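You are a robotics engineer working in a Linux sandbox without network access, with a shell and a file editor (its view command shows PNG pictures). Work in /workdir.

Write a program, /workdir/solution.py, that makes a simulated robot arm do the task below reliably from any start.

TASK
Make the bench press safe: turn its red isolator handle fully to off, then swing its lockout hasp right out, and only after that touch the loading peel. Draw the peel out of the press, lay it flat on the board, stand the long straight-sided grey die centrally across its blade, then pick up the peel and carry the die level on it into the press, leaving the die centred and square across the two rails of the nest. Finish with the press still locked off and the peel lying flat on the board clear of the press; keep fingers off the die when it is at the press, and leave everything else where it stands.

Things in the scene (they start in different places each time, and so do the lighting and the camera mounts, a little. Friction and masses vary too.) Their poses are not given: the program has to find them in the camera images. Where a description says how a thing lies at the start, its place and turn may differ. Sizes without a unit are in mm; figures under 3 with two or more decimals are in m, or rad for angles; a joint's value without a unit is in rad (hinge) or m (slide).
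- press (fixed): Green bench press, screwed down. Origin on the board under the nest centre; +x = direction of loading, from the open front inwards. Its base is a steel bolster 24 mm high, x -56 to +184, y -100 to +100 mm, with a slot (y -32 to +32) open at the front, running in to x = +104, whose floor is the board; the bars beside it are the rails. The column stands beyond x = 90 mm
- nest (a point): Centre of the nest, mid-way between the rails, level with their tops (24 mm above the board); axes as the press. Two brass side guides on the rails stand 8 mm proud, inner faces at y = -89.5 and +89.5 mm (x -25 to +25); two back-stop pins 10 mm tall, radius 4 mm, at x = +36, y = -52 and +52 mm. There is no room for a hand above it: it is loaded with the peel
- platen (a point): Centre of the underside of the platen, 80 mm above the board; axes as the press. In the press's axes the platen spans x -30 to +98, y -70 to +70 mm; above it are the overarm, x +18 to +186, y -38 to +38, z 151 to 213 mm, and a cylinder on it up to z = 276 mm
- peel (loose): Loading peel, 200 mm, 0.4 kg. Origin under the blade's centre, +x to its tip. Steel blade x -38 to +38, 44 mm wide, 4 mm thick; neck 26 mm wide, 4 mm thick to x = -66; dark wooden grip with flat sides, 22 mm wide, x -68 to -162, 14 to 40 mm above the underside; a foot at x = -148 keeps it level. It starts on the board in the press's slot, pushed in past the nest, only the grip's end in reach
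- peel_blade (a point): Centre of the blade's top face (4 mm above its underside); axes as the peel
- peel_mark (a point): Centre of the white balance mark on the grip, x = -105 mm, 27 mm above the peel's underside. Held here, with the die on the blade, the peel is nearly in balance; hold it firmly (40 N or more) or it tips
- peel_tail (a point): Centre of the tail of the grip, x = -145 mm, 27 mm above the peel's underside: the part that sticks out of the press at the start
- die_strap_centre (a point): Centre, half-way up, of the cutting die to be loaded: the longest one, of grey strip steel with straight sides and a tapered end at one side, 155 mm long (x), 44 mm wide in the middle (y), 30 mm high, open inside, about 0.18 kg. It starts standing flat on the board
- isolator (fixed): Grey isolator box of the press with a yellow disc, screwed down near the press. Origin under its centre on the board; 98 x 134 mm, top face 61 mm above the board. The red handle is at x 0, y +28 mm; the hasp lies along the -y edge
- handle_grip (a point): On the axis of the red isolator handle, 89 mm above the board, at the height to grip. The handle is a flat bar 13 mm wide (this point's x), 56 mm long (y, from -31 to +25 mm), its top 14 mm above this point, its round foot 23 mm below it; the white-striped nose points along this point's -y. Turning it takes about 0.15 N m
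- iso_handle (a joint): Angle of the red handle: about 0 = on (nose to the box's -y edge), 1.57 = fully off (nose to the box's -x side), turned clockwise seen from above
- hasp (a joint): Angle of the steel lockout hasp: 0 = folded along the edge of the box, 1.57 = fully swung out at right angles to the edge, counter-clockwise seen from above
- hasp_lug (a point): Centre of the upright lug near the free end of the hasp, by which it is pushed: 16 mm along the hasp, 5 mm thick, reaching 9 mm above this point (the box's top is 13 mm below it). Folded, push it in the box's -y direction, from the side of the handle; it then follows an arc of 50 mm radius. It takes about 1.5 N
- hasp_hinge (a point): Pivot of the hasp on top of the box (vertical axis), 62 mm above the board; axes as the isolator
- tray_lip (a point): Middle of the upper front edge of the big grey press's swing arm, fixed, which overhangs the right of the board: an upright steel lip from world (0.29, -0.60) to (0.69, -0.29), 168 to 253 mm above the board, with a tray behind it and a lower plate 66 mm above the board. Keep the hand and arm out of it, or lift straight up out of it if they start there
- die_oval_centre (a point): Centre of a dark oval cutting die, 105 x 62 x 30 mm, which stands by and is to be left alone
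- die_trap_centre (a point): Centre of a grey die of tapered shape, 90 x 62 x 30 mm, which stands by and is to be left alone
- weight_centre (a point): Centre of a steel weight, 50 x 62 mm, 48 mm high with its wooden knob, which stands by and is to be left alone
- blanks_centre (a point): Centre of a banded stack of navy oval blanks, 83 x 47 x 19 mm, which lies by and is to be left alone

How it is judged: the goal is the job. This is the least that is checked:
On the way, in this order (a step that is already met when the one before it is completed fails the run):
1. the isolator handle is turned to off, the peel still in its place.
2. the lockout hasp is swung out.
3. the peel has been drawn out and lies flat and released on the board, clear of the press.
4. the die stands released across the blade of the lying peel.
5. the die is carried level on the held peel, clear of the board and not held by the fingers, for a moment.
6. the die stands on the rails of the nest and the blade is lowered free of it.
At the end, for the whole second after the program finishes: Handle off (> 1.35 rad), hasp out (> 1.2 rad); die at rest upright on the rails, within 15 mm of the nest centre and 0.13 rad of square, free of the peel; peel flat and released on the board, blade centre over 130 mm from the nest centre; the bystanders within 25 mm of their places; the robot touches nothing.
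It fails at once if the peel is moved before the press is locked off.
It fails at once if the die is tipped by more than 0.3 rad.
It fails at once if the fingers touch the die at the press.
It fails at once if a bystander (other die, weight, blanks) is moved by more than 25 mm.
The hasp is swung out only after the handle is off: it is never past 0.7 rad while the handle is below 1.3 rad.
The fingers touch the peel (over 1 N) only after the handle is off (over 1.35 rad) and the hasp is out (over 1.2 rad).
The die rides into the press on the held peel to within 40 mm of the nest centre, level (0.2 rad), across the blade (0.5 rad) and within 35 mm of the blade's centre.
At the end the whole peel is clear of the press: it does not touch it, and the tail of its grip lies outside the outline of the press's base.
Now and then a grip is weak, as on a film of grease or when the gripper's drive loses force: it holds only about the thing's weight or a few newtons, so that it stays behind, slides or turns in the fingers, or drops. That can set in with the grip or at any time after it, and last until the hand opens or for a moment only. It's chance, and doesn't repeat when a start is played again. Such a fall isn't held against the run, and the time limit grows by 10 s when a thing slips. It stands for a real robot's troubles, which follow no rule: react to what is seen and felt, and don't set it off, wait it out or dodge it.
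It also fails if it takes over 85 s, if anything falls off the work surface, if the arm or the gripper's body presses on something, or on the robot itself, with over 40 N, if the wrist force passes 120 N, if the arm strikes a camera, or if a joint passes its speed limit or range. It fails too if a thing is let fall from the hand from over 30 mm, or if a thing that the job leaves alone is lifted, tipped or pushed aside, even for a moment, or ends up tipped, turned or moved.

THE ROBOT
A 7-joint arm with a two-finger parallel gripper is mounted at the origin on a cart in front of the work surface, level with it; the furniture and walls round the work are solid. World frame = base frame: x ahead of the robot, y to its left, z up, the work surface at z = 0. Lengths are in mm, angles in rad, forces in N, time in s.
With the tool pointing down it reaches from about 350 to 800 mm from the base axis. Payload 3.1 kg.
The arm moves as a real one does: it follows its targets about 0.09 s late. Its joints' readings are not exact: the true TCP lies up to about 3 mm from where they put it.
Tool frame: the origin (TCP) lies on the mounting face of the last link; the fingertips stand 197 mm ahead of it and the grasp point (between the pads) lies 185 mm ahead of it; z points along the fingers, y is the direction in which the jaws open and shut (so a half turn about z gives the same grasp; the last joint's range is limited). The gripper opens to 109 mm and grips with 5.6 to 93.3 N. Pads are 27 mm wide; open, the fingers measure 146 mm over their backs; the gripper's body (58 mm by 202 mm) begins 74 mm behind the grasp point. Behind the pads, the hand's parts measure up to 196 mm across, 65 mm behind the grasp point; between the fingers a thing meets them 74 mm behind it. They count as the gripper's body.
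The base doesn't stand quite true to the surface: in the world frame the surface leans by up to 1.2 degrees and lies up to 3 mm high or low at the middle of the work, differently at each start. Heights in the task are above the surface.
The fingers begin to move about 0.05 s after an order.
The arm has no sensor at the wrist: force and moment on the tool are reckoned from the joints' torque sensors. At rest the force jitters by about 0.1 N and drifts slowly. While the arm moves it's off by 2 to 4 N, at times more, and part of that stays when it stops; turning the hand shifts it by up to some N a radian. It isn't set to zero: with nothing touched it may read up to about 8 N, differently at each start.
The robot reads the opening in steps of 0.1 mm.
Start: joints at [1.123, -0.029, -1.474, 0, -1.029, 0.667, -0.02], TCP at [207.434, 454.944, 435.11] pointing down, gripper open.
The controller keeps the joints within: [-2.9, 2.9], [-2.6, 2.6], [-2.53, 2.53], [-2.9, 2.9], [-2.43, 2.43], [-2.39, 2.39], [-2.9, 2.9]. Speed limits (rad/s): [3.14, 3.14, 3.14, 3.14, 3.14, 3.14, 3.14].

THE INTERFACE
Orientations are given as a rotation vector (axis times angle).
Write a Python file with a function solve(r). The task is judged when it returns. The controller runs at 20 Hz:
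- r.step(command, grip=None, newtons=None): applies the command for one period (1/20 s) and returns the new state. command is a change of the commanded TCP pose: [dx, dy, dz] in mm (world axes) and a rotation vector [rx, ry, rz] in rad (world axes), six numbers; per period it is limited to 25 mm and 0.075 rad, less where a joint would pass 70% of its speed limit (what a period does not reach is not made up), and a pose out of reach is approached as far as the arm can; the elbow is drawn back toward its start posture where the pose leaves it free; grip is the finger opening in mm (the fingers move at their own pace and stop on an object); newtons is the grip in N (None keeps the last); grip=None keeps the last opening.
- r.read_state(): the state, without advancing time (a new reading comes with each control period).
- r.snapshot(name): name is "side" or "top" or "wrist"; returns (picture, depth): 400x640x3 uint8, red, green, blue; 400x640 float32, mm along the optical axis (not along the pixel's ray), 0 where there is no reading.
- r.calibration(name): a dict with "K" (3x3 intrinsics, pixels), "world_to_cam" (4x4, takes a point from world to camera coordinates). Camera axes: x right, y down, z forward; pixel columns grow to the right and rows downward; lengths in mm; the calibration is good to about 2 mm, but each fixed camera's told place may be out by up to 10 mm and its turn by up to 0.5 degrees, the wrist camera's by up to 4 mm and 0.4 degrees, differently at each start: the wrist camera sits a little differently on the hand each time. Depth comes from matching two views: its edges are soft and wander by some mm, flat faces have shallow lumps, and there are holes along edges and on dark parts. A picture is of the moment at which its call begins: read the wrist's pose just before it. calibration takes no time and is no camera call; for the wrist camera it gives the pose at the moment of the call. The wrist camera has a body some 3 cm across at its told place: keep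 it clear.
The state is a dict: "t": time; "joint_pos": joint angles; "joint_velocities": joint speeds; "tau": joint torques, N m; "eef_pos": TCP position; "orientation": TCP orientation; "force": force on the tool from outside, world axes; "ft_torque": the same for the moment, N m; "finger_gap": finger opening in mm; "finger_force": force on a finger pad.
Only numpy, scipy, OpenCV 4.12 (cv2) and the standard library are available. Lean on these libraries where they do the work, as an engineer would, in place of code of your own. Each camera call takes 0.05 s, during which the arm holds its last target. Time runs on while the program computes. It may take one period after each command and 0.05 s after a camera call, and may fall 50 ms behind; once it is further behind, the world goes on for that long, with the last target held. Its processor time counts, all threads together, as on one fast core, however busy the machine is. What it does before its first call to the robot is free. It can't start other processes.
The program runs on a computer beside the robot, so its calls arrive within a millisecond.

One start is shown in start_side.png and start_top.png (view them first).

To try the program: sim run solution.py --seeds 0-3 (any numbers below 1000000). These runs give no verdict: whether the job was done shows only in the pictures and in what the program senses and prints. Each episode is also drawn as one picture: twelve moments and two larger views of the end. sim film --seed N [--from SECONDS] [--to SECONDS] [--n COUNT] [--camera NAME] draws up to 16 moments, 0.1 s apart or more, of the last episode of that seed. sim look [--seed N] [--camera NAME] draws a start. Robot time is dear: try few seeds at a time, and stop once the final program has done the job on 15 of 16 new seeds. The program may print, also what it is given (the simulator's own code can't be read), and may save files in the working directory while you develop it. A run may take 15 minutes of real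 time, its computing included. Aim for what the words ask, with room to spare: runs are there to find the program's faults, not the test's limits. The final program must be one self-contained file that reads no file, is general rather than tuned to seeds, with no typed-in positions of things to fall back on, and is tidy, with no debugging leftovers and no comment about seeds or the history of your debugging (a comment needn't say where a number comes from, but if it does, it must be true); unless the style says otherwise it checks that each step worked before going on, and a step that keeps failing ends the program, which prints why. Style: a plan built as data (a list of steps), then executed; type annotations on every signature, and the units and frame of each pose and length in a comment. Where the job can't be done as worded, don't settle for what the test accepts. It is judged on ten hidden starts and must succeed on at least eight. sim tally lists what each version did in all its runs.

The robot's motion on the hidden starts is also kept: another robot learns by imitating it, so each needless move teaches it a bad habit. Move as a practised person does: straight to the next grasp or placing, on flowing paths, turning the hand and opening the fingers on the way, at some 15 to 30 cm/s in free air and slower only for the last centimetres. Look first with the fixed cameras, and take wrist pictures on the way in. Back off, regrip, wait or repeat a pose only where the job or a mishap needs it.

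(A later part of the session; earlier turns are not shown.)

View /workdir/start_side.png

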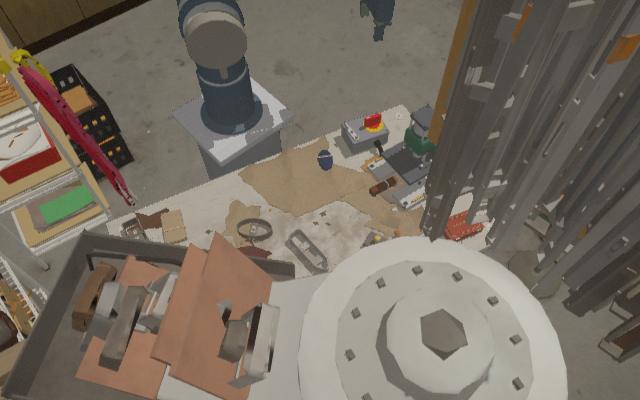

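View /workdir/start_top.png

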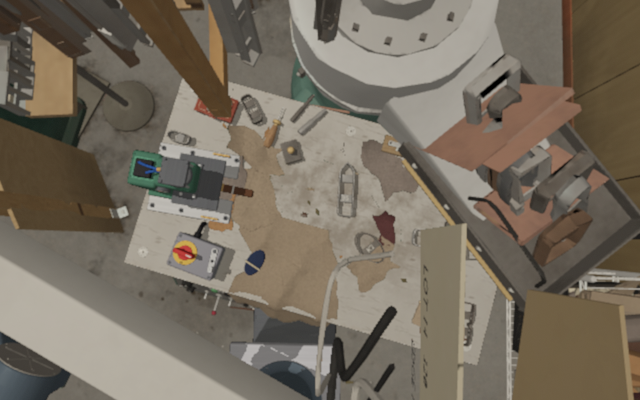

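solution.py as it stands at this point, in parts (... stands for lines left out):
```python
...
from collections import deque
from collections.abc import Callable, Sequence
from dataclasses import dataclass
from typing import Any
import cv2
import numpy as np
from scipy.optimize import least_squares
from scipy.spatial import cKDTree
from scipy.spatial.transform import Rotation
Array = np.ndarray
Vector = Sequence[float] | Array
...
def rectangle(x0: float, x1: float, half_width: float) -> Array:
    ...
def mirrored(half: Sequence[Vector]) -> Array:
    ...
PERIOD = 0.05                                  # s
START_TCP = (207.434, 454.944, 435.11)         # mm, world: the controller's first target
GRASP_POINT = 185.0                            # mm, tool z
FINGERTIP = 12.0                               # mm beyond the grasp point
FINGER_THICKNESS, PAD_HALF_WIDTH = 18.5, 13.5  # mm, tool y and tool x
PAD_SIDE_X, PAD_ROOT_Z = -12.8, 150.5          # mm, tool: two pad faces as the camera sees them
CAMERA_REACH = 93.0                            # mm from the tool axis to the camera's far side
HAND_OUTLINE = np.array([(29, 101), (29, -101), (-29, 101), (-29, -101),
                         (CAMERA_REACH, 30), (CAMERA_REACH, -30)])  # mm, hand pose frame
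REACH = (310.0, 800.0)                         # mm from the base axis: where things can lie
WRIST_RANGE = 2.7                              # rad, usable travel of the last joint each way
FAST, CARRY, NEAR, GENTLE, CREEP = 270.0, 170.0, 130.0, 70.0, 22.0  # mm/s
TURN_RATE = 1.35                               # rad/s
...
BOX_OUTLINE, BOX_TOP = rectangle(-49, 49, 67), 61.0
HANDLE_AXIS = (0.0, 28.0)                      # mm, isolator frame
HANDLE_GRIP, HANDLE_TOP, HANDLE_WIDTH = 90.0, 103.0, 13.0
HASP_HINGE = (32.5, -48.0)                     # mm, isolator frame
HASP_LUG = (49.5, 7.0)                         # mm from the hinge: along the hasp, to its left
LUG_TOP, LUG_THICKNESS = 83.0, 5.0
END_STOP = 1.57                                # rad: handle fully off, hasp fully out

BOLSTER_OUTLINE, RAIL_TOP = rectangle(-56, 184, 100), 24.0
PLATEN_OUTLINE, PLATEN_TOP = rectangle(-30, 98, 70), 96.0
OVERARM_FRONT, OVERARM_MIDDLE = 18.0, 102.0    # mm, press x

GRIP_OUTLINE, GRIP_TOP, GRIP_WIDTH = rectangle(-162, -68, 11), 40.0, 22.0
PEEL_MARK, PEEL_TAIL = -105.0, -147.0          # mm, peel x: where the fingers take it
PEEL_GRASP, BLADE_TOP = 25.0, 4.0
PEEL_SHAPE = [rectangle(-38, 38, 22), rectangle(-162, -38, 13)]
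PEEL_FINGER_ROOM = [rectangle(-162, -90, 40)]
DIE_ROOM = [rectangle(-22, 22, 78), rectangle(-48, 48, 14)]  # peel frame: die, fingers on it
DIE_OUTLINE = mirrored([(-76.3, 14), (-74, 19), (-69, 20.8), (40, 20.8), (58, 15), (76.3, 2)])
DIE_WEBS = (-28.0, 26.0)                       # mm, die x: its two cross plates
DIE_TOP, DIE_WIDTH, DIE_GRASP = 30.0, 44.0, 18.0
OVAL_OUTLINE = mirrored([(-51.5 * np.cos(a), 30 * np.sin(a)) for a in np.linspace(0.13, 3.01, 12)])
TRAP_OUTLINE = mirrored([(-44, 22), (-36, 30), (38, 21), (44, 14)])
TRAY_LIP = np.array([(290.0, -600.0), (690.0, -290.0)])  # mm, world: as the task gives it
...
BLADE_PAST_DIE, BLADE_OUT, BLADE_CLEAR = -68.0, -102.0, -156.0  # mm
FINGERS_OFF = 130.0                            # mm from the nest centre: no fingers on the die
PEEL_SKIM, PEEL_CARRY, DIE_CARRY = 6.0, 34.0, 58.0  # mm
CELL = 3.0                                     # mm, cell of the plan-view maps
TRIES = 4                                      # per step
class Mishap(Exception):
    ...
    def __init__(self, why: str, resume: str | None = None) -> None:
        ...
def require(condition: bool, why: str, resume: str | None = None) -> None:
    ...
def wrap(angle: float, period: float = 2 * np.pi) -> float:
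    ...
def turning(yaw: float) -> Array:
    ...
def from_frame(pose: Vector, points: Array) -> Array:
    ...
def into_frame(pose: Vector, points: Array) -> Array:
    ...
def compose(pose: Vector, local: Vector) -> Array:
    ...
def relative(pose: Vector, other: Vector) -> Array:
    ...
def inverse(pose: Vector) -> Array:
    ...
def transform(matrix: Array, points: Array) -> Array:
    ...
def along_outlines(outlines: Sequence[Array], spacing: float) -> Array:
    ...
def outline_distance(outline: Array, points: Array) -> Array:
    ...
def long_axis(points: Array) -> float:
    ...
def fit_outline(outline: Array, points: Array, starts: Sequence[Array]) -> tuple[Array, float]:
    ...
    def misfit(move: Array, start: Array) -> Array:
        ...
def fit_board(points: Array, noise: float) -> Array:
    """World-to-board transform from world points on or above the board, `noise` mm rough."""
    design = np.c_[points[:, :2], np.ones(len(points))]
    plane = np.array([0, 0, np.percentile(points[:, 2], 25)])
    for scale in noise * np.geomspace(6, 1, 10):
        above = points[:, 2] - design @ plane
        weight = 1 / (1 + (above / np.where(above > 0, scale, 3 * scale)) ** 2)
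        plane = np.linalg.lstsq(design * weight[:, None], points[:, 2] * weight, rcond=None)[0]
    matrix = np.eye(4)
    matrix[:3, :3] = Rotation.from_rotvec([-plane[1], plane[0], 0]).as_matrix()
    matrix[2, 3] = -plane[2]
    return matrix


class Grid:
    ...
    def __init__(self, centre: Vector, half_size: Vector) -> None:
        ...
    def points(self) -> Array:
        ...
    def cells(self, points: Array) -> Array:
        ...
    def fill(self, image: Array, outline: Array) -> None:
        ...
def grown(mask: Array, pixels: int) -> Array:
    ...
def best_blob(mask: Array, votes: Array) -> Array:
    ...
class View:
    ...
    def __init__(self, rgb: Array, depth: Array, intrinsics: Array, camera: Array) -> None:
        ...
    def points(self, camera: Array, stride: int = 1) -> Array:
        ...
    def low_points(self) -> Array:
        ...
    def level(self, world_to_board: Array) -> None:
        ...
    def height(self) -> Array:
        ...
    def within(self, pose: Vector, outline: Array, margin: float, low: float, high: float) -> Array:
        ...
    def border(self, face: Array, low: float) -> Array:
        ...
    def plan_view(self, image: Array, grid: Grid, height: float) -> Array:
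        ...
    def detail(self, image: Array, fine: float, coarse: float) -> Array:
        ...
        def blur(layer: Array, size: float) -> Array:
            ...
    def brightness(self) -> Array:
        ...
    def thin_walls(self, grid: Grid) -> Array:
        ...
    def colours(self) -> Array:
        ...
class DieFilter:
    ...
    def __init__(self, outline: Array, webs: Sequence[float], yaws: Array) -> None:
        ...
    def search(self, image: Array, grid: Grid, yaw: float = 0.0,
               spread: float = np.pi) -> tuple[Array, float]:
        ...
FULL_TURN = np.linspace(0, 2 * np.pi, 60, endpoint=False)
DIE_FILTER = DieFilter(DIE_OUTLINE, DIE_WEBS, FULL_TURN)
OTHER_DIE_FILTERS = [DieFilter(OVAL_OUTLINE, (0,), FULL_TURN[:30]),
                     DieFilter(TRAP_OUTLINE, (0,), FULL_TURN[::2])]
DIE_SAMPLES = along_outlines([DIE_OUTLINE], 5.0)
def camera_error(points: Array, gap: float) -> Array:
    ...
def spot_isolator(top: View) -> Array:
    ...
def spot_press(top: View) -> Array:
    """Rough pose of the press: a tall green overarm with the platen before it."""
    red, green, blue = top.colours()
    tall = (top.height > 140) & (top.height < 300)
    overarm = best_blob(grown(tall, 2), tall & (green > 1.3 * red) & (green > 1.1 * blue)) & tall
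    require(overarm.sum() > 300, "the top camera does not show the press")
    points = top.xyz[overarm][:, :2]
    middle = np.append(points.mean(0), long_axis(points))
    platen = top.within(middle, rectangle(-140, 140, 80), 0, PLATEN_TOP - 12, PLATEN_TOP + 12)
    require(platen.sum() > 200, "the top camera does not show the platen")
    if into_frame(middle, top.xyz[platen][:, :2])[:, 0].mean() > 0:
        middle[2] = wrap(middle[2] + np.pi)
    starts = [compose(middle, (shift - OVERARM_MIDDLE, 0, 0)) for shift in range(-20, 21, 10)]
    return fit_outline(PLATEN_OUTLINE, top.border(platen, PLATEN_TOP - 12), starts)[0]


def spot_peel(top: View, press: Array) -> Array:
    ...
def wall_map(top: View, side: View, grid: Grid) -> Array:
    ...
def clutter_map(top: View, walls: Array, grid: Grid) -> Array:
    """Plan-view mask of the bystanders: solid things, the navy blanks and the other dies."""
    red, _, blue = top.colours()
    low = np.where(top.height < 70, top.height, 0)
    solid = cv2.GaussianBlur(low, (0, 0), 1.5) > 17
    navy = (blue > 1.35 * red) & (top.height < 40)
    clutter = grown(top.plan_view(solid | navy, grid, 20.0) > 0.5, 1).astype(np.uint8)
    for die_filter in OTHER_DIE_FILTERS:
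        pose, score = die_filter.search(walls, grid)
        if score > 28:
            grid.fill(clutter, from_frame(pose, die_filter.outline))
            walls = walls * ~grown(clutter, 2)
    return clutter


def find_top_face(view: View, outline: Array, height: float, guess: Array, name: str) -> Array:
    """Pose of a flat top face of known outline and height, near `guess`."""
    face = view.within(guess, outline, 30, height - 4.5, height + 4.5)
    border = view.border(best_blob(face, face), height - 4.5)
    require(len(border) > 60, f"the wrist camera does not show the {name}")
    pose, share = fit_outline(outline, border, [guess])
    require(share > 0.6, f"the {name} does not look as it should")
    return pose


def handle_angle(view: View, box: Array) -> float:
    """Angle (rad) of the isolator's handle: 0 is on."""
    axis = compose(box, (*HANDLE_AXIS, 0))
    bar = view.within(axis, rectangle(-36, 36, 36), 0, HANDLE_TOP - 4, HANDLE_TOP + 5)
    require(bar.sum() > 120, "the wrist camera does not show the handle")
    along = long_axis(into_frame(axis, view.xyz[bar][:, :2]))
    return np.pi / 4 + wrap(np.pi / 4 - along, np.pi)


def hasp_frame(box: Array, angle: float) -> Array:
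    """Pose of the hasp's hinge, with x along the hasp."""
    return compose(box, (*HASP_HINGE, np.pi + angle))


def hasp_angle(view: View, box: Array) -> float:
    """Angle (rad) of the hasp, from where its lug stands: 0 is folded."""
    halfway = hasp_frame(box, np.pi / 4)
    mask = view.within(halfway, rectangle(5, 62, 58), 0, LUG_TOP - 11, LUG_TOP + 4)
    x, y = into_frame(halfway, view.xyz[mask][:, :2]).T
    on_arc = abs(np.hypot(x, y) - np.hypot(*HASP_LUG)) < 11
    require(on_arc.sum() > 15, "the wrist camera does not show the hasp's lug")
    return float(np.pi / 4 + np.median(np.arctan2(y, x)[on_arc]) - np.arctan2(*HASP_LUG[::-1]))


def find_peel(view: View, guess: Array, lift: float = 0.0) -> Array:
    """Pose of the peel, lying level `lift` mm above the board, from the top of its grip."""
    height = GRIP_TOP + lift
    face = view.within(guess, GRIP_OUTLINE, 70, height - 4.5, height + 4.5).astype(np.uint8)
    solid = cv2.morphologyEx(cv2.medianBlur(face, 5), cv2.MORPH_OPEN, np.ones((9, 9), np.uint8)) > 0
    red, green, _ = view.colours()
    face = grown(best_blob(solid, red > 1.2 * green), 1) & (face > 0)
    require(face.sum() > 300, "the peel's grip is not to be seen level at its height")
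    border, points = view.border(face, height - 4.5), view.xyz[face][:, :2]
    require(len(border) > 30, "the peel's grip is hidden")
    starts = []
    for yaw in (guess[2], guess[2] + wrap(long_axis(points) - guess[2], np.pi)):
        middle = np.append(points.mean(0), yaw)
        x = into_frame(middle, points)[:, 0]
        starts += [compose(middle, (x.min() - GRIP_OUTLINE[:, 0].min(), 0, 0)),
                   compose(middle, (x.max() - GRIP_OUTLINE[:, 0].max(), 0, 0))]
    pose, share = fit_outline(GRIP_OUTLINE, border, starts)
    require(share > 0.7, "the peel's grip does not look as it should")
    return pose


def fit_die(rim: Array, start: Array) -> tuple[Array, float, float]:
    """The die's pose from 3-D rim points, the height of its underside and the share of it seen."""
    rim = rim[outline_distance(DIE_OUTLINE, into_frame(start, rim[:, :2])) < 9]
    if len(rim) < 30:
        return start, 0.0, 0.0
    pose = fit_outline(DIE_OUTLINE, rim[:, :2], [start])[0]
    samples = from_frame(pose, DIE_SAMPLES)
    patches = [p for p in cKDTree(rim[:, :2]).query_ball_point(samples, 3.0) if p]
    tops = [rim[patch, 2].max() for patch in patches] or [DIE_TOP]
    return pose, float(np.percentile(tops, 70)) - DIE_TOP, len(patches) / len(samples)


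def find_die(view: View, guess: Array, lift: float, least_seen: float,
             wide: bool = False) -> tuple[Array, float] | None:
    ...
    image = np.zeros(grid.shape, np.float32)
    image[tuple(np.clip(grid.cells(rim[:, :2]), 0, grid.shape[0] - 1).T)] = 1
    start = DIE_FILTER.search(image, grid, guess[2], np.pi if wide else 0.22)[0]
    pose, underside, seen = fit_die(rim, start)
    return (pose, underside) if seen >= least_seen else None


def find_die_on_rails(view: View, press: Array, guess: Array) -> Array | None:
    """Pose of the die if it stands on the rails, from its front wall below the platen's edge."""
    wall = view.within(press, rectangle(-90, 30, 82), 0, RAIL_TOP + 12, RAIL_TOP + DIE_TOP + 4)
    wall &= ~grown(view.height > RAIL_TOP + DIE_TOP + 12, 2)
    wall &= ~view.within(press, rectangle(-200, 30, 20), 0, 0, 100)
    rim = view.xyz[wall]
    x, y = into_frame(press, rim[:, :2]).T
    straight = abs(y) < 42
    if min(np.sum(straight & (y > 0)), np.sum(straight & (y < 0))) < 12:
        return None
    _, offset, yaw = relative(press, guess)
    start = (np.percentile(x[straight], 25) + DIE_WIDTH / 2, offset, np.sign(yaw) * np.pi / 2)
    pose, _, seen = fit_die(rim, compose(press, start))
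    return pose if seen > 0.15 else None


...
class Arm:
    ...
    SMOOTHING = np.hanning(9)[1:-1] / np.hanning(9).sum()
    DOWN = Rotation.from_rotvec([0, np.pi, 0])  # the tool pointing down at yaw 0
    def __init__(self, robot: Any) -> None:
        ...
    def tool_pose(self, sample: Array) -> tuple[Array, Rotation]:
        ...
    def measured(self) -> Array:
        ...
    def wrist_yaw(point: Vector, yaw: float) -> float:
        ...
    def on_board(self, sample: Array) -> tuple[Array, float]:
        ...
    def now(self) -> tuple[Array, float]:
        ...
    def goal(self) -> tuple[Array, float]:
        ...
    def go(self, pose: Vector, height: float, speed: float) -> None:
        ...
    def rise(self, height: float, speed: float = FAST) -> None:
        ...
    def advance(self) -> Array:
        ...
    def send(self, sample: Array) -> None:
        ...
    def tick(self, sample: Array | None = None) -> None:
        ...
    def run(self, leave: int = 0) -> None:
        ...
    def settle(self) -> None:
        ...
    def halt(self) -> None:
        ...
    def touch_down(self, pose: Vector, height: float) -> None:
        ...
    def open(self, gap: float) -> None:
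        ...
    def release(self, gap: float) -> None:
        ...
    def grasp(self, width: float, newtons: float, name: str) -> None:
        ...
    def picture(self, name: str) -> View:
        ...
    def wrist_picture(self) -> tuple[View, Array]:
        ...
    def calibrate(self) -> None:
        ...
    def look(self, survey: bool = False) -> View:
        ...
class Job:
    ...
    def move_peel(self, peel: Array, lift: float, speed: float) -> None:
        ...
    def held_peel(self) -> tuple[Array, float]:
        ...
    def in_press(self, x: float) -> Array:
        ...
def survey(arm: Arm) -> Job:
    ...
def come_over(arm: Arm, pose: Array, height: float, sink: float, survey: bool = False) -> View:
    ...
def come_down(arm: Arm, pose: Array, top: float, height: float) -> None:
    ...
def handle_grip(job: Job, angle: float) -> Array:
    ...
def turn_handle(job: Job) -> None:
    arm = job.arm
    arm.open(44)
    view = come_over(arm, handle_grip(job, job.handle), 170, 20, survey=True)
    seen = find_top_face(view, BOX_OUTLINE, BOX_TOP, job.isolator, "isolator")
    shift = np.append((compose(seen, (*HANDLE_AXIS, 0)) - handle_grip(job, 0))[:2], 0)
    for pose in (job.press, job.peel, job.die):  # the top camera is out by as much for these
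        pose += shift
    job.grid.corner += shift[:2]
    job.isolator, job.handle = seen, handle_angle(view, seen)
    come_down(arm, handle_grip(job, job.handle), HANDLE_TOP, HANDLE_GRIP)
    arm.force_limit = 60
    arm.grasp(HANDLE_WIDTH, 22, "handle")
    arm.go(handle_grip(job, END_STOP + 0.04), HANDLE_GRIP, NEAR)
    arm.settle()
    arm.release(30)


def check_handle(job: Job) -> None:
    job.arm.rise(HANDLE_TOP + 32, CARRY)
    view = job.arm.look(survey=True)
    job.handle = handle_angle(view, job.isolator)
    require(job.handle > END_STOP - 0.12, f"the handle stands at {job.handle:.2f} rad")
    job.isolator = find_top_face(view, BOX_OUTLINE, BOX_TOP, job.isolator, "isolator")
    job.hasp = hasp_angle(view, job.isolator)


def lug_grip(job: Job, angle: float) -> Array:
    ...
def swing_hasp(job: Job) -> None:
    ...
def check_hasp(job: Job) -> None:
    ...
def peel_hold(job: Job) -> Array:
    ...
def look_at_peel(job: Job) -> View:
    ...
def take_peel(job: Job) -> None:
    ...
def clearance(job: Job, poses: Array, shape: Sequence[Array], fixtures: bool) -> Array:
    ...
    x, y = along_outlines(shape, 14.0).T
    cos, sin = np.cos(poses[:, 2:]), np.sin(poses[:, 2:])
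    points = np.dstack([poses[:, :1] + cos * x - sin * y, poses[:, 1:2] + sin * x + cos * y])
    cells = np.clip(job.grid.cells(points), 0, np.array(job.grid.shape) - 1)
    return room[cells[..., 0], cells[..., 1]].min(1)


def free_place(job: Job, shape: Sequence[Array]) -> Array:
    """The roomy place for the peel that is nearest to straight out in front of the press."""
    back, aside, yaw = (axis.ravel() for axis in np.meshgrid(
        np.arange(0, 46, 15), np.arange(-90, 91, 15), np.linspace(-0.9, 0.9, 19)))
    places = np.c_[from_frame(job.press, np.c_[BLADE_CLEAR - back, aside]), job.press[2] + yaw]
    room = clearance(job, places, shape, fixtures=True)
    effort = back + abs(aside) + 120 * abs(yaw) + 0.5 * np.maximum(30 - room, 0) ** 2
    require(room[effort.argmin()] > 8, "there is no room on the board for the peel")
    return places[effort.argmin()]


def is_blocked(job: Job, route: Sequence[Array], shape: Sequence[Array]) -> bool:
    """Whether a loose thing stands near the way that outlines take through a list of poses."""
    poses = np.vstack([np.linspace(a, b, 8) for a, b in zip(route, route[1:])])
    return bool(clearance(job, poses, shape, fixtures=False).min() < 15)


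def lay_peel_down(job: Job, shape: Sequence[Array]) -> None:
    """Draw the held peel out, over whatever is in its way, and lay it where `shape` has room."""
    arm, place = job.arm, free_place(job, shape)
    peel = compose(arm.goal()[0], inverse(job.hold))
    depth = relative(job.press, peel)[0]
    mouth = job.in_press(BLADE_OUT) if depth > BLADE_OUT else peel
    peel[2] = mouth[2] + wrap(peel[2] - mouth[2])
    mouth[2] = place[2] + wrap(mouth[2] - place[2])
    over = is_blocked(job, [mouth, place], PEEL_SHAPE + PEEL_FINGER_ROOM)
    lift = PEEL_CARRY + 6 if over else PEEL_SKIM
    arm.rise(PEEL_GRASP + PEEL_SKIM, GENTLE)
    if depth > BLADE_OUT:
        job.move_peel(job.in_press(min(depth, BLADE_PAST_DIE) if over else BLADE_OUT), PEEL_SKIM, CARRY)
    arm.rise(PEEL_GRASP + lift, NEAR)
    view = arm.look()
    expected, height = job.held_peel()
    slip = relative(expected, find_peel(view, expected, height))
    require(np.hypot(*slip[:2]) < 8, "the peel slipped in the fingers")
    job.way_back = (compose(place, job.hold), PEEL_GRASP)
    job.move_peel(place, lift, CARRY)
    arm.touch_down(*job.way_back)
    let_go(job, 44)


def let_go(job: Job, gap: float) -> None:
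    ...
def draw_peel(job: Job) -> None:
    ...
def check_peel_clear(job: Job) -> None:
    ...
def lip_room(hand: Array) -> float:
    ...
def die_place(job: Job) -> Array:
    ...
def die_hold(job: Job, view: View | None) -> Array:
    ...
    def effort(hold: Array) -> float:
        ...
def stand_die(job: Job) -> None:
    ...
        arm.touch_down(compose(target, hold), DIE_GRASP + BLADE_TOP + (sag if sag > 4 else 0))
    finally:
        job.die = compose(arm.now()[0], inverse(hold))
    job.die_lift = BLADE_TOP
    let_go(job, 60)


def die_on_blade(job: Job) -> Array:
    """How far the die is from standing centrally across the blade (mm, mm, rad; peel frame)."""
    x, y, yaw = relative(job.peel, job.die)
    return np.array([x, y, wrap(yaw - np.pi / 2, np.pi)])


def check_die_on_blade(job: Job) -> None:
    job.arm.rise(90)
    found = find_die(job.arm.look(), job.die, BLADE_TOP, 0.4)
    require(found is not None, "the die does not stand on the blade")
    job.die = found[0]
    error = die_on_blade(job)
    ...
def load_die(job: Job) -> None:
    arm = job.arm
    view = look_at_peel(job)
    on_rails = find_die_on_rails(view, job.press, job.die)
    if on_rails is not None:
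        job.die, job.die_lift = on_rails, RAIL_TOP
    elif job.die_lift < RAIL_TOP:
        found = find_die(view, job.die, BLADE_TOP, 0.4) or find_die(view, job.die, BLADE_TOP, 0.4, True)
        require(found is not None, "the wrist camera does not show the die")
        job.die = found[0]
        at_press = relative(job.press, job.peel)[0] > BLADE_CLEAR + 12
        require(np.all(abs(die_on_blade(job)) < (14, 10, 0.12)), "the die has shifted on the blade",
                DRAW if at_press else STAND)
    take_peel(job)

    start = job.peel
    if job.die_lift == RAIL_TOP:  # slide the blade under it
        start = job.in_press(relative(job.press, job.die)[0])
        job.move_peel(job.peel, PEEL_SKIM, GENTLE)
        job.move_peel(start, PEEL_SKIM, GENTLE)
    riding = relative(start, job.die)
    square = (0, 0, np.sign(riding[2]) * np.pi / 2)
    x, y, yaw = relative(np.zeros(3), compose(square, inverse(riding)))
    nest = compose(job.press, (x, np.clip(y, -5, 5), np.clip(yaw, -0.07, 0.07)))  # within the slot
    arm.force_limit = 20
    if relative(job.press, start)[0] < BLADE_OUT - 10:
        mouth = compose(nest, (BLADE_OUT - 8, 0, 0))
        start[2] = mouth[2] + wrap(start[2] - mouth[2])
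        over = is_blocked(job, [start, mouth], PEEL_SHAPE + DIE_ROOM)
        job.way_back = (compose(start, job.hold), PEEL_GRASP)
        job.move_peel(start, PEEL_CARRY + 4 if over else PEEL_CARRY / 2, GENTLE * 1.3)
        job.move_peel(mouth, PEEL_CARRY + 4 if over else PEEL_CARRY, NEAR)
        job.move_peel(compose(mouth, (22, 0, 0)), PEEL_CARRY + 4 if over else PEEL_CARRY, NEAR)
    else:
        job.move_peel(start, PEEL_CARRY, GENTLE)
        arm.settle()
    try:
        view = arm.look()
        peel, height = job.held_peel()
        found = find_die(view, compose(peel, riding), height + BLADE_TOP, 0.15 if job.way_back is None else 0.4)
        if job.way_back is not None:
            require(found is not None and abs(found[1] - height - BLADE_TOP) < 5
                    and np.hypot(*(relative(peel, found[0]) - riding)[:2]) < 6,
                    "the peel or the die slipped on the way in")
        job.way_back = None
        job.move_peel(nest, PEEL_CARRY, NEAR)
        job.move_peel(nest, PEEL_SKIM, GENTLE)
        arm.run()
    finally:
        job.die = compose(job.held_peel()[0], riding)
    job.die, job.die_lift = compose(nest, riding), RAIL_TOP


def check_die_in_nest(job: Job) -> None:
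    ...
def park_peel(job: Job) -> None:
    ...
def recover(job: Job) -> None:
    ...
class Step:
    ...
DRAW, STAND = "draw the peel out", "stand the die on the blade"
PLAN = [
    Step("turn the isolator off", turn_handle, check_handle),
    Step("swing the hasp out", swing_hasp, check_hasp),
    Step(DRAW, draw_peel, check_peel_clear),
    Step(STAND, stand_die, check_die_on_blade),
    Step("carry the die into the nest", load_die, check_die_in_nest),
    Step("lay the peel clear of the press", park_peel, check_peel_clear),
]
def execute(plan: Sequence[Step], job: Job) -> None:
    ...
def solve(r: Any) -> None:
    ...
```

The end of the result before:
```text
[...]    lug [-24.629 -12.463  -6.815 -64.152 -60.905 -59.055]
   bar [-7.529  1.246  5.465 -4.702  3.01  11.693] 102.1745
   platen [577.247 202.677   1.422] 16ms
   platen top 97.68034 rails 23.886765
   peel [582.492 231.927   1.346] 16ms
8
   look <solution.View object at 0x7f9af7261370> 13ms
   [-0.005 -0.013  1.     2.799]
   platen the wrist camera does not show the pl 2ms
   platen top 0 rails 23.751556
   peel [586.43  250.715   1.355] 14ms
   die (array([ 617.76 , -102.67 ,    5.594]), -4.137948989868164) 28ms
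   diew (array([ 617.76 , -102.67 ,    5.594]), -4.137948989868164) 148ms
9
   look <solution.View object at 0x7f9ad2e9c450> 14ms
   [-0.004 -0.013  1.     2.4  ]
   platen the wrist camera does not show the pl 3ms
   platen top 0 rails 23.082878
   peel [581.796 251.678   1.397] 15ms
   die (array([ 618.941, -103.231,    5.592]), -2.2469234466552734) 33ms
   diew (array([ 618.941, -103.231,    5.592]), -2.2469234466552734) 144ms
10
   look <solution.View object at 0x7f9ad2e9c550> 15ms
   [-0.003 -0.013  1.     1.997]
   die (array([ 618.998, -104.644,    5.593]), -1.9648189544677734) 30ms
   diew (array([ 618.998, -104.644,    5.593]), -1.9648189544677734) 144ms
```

```bash
cd /workdir; python3 - <<'E'
s=open('solution.py').read()
def rep(a,b):
    global s
    assert s.count(a)==1,(a,s.count(a));s=s.replace(a,b)
rep('''    design = np.c_[points[:, :2], np.ones(len(points))]
    plane = np.array([0, 0, np.percentile(points[:, 2], 25)])
    for scale in noise * np.geomspace(6, 1, 10):
        above = points[:, 2] - design @ plane
        weight = 1 / (1 + (above / np.where(above > 0, scale, 3 * scale)) ** 2)
        plane = np.linalg.lstsq(design * weight[:, None], points[:, 2] * weight, rcond=None)[0]
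''','''    points = points[::len(points) // 2000 + 1].astype(float)
    design, plane = np.c_[points[:, :2], np.ones(len(points))], np.zeros(3)
    for count in range(24):
        above = points[:, 2] - design @ plane
        if count < 18:  # sink to the lowest sixth of the points, since much lies on the board
            weight = np.where(above > 0, 1, 5) / np.maximum(abs(above), noise / 3)
        else:           # then centre on the bare board
            weight = 1 / (1 + (above / noise) ** 2) ** 2
        plane = np.linalg.solve(design.T * weight @ design, design.T * weight @ points[:, 2])
''')
rep('rectangle(-30, 98, 70), 96.0','rectangle(-30, 98, 70), 98.0')
rep('''    face = view.within(guess, outline, 30, height - 4.5, height + 4.5)
    border =''','''    near = view.within(guess, outline, 0, height - 10, height + 10)
    require(near.sum() > 500, f"the wrist camera does not show the {name}")
    height = np.median(view.height[near])
    face = view.within(guess, outline, 30, height - 4.5, height + 4.5)
    border =''')
rep('blue > 1.35 * red','blue > 1.18 * red')
rep('''    starts = [compose(middle, (shift - OVERARM_MIDDLE, 0, 0)) for shift in range(-20, 21, 10)]
''','''    starts = [compose(compose(middle, (0, aside, yaw)), (shift - OVERARM_MIDDLE, 0, 0))
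              for shift in range(-20, 21, 8) for aside in (-8, 0, 8) for yaw in (-0.12, -0.06, 0, 0.06, 0.12)]
''')
rep('''    require(share > 0.7, "the peel's grip does not look as it should")
    return pose
''','''    require(share > 0.7, "the peel's grip does not look as it should")
    # The short grip shows yaw poorly, so a guess that agrees with the picture is the better one.
    x, y, yaw = relative(compose(guess, (PEEL_MARK, 0, 0)), compose(pose, (PEEL_MARK, 0, 0)))
    return compose(guess, (x, 0, 0)) if abs(y) < 2.5 and abs(yaw) < 0.06 else pose
''')
rep('float(np.percentile(tops, 70)) - DIE_TOP,','float(np.percentile(tops, 80)) - DIE_TOP + 1,')
open('solution.py','w').write(s)
E
python3 t_wr.py | grep -v -e lug -e bar; python3 t_survey.py | cut -c1-100
cat > dbg_tail.py <<'E'

# ---------------- debug wrapper ----------------
import pickle as _pk, time as _tm, os as _os
_solve = solve
_EV = []
class _Rec:
    def __init__(s, r): s.r = r; s.log = []; s.pics = []
    def read_state(s): return s.r.read_state()
    def calibration(s, n): s.c = s.r.calibration(n); return s.c
    def snapshot(s, n):
        st = s.r.read_state(); p, z = s.r.snapshot(n); s.pics.append((n, p, z.copy(), s.c, st, _A[0].world_to_board.copy())); return p, z
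    def step(s, c, g=None, n=None):
        if _HOOK: g, n = _HOOK(s, g, n)
        st = s.r.step(c, g, n); s.log.append((np.array(c), g, n, st, _A[0].sent.copy())); return st
_HOOK = None
_A = []; _J = []
def _fmt(v):
    if isinstance(v, tuple): return '(' + ', '.join(_fmt(x) for x in v) + ')'
    if isinstance(v, np.ndarray): return '[' + ' '.join(f'{x:.3f}' if abs(x) < 7 else f'{x:.1f}' for x in v.ravel()) + ']'
    if isinstance(v, (float, np.floating)): return f'{v:.3f}'
    return str(v)
def _trace(name, pre=None):
    f = globals()[name]
    def g(*a, **k):
        try: v = f(*a, **k)
        except Mishap as e: _EV.append(f'{_A[0].state["t"]:.2f} {name} !! {e}'); raise
        _EV.append(f'{_A[0].state["t"]:.2f} {name} {_fmt(v)}' + (' | ' + _fmt(pre(a, v)) if pre else '')); return v
    globals()[name] = g
for _n in ('find_top_face', 'handle_angle', 'hasp_angle', 'fit_die', 'is_blocked', 'die_hold', 'die_on_blade'): _trace(_n)
_trace('find_peel', lambda a, v: relative(a[1], v))
_trace('free_place', lambda a, v: relative(a[0].press, v))
_trace('find_die_on_rails', lambda a, v: None if v is None else relative(a[1], v))
_sv = survey
def survey(arm):
    j = _sv(arm); _J.append(j); _EV.append('survey ' + _fmt((j.isolator, j.press, j.peel, j.die, arm.camera_error))); return j
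_ai = Arm.__init__
def _init(s, r): _A[:] = [s]; _ai(s, r)
Arm.__init__ = _init
def _mark(name, f):
    def g(job):
        _EV.append(f'{job.arm.state["t"]:.2f} == {name}'); _PH[0] = (name, job.arm.state["t"]); return f(job)
    return g
_PH = [None]
PLAN = [Step(s.name, _mark(s.act.__name__, s.act), _mark(s.check.__name__, s.check)) for s in PLAN]
#HOOK
def solve(r):
    rec = _Rec(r); _EV.clear(); _J.clear()
    try: _solve(rec)
    finally:
        key = str(_tm.time_ns() % 10**12) + str(_os.getpid())
        for n in ('top', 'side'):
            c = r.calibration(n); rec.pics.append((n, *r.snapshot(n), c, r.read_state(), _A[0].world_to_board))
        print('KEY', key)
        j = _J[0] if _J else None
        _pk.dump((rec.log, rec.pics, _EV, j and dict(press=j.press, die=j.die, peel=j.peel, iso=j.isolator, cam=_A[0].camera_error)), open(f'data/r{key}.pkl', 'wb'))
E
cat > go.sh <<'E'
#!/bin/bash
# usage: go.sh seeds [hookfile]
python3 - "$2" <<'P'
import sys
t=open('dbg_tail.py').read()
if sys.argv[1]: t=t.replace('#HOOK',open(sys.argv[1]).read())
open('dbg.py','w').write(open('solution.py').read()+t)
P
sim run dbg.py --seeds $1 > run.log 2>&1
python3 - <<'P'
import re,os
t=open('run.log').read()
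for s,k in re.findall(r'seed (\d+): .*?KEY (\d+)',t,re.S): os.rename(f'data/r{k}.pkl',f'data/run{s}.pkl')
P
grep -v -e KEY -e printed: run.log
E
chmod +x go.sh
cat > ev.py <<'E'
import pickle,sys
for k in sys.argv[1:]:
    log,pics,ev,j=pickle.load(open(f'data/run{k}.pkl','rb'));print('--- seed',k);print('\n'.join(ev))
E
```

```text
[ 2.946 -1.219  0.958] [203.726 448.763 239.951   1.143  -0.02    0.011] [207.434 454.944 250.11    1.143   0.      0.   ]
[ 1.689 -2.625  0.016] [ 1.689 -2.626  0.016]
2
   look <solution.View object at 0x7f175f1a2d50> 11ms
   [-0.006 -0.011  1.     1.958]
   box [373.398 239.638  -0.307] 17ms
   top 60.96489
   handle 0.08196247010209556 3ms
   hasp 0.027093686452396126 3ms
3
   look <solution.View object at 0x7f175f1a2e90> 11ms
   [-0.006 -0.011  1.     2.199]
   box [372.443 239.469  -0.331] 16ms
   top 61.000435
   handle 0.07749763868513093 3ms
4
   look <solution.View object at 0x7f17831a76f0> 8ms
   [-0.007 -0.001  1.    -0.914]
   box [371.198 239.57   -0.363] 18ms
   top 59.54863
   handle 0.05062400013655233 3ms
   hasp 0.07021508334549881 2ms
5
   look <solution.View object at 0x7f175ebf5810> 13ms
   [-0.011 -0.001  1.     0.734]
   box [372.189 239.767  -0.348] 26ms
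   top 60.063408
   handle 0.06942655769809325 4ms
   hasp 0.06598063692157635 3ms
   platen the wrist camera does not show the pl 2ms
   platen top 0 rails 22.524399
   peel the peel's grip does not look as it should 19ms
6
   look <solution.View object at 0x7f1782e65250> 12ms
   [-0.005 -0.012  1.     2.297]
   box [373.015 245.612  -0.323] 24ms
   top 60.588318
   handle 0.13001025895322904 4ms
   hasp 0.15793345885440213 4ms
   platen [577.786 203.006   1.426] 17ms
   platen top 97.56166 rails 23.69551
   peel [585.639 253.375   1.368] 11ms
7
   look <solution.View object at 0x7f1783061370> 6ms
   [-0.005 -0.012  1.     2.637]
   box [373.658 245.654  -0.32 ] 17ms
   top 60.69171
   handle 0.4179639623943885 3ms
   hasp 0.13569211682255894 2ms
   platen [577.384 202.743   1.423] 17ms
   platen top 97.542076 rails 23.744942
   peel [584.35  269.025   1.395] 14ms
8
   look <solution.View object at 0x7f175f1a5370> 8ms
   [-0.006 -0.014  1.     3.198]
   platen the wrist camera does not show the pl 1ms
   platen top 0 rails 23.506317
   peel [587.287 250.787   1.349] 13ms
   die (array([ 617.873, -102.475,    5.598]), -2.623687744140625) 25ms
   diew (array([ 617.873, -102.475,    5.598]), -2.623687744140625) 110ms
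9
   look <solution.View object at 0x7f175ecbc650> 7ms
   [-0.004 -0.013  1.     2.429]
   platen the wrist camera does not show the pl 1ms
   platen top 0 rails 22.889038
   peel [581.012 251.775   1.404] 12ms
   die (array([ 618.276, -102.553,    5.594]), -0.9028263092041016) 23ms
   diew (array([ 618.276, -102.553,    5.594]), -0.9028263092041016) 98ms
10
   look <solution.View object at 0x7f175ecbc350> 6ms
   [-0.004 -0.013  1.     2.202]
   die (array([ 619.063, -104.533,    5.597]), -1.1104850769042969) 22ms
   diew (array([ 619.063, -104.533,    5.597]), -1.1104850769042969) 92ms
0 0.86 0.011 [398.58 257.62  -0.43] [617.27 207.58   1.48] [48.64 21.02] [ 563.   -240.      6.07] [
1 0.81 0.010 [372.47 202.84   0.3 ] [571.62 214.57   1.64] [ 41.7  -11.95] [671.   -81.     3.04] [4
2 0.72 0.007 [384.24 245.62  -0.33] [601.46 213.75   1.67] [109.95  27.33] [ 632.   -102.      5.55]
3 0.60 0.008 [373.48 216.43   0.01] [564.02 197.58   1.67] [38.96  7.11] [ 521.   -219.      1.99] [
4 0.56 0.007 [410.76 279.59  -0.14] [611.64 223.52   1.51] [50.69 15.31] [ 647.   -165.      6.18] [
5 0.55 0.006 [372.95 225.19   0.29] [570.89 223.75   1.67] [43.53 -1.59] [503.   -93.     2.93] [67,
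6 0.57 0.007 [394.65 237.88   0.1 ] [589.61 209.78   1.54] [55.21  2.88] [ 383.   -288.      2.72] [
7 0.54 0.006 [399.36 278.1   -0.26] [598.34 238.14   1.56] [40.03  6.22] [ 530.   -252.      2.41] [
8 0.61 0.006 [379.72 217.35  -0.03] [586.55 237.82   1.73] [49.35 12.48] [ 590. -153.    0.] [85, 50
9 0.59 0.008 [385.4  210.32   0.06] [589.03 209.39   1.68] [48.45  8.47] [ 650.   -153.      0.73] [
10 0.65 0.009 [405.67 245.45  -0.14] [611.65 214.82   1.43] [ 44.64 -10.59] [ 482.   -156.      2.51
11 0.68 0.008 [360.47 281.35  -0.18] [550.06 220.1    1.32] [41.01 -9.96] [ 431.   -189.      4.61] 
12 0.69 0.008 [375.65 298.9   -0.12] [577.76 248.16   1.42] [41.11 -4.2 ] [ 518.   -159.      3.56] 
13 0.70 0.008 [365.4  229.8    0.13] [573.2  219.66   1.69] [34.95  2.13] [ 443.   -264.      2.83] 
14 0.72 0.009 [380.94 282.19  -0.14] [589.87 245.11   1.64] [46.24 12.33] [ 398.   -273.      2.09] 
15 0.70 0.010 [387.6  286.75  -0.08] [592.48 244.55   1.5 ] [47.8   8.55] [ 419.   -240.      1.57] 
16 0.71 0.009 [381.72 215.71   0.07] [592.32 207.96   1.6 ] [45.88  5.82] [ 623.   -216.      4.19] 
17 0.70 0.009 [405.47 242.43  -0.03] [601.74 209.01   1.58] [40.34  7.79] [ 446.   -210.      3.46] 
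18 0.59 0.007 [398.68 277.64  -0.02] [580.26 237.98   1.38] [ 53.2  -13.07] [ 578.   -192.      3.87
20 0.57 0.007 [374.74 224.8   -0.05] [576.75 209.54   1.64] [41.32  0.54] [ 554.   -183.      5.03] 
21 0.57 0.008 [416.54 294.54  -0.03] [624.48 230.8    1.52] [49.89 25.53] [ 596.   -135.      5.65] 
22 0.58 0.012 [379.28 190.5   -0.18] [572.58 197.39   1.59] [54.94 -9.04] [ 494.   -198.      0.84] 
23 0.62 0.007 [406.05 267.77  -0.21] [593.27 223.05   1.39] [44.82 -7.85] [ 323.   -306.      3.04]
```

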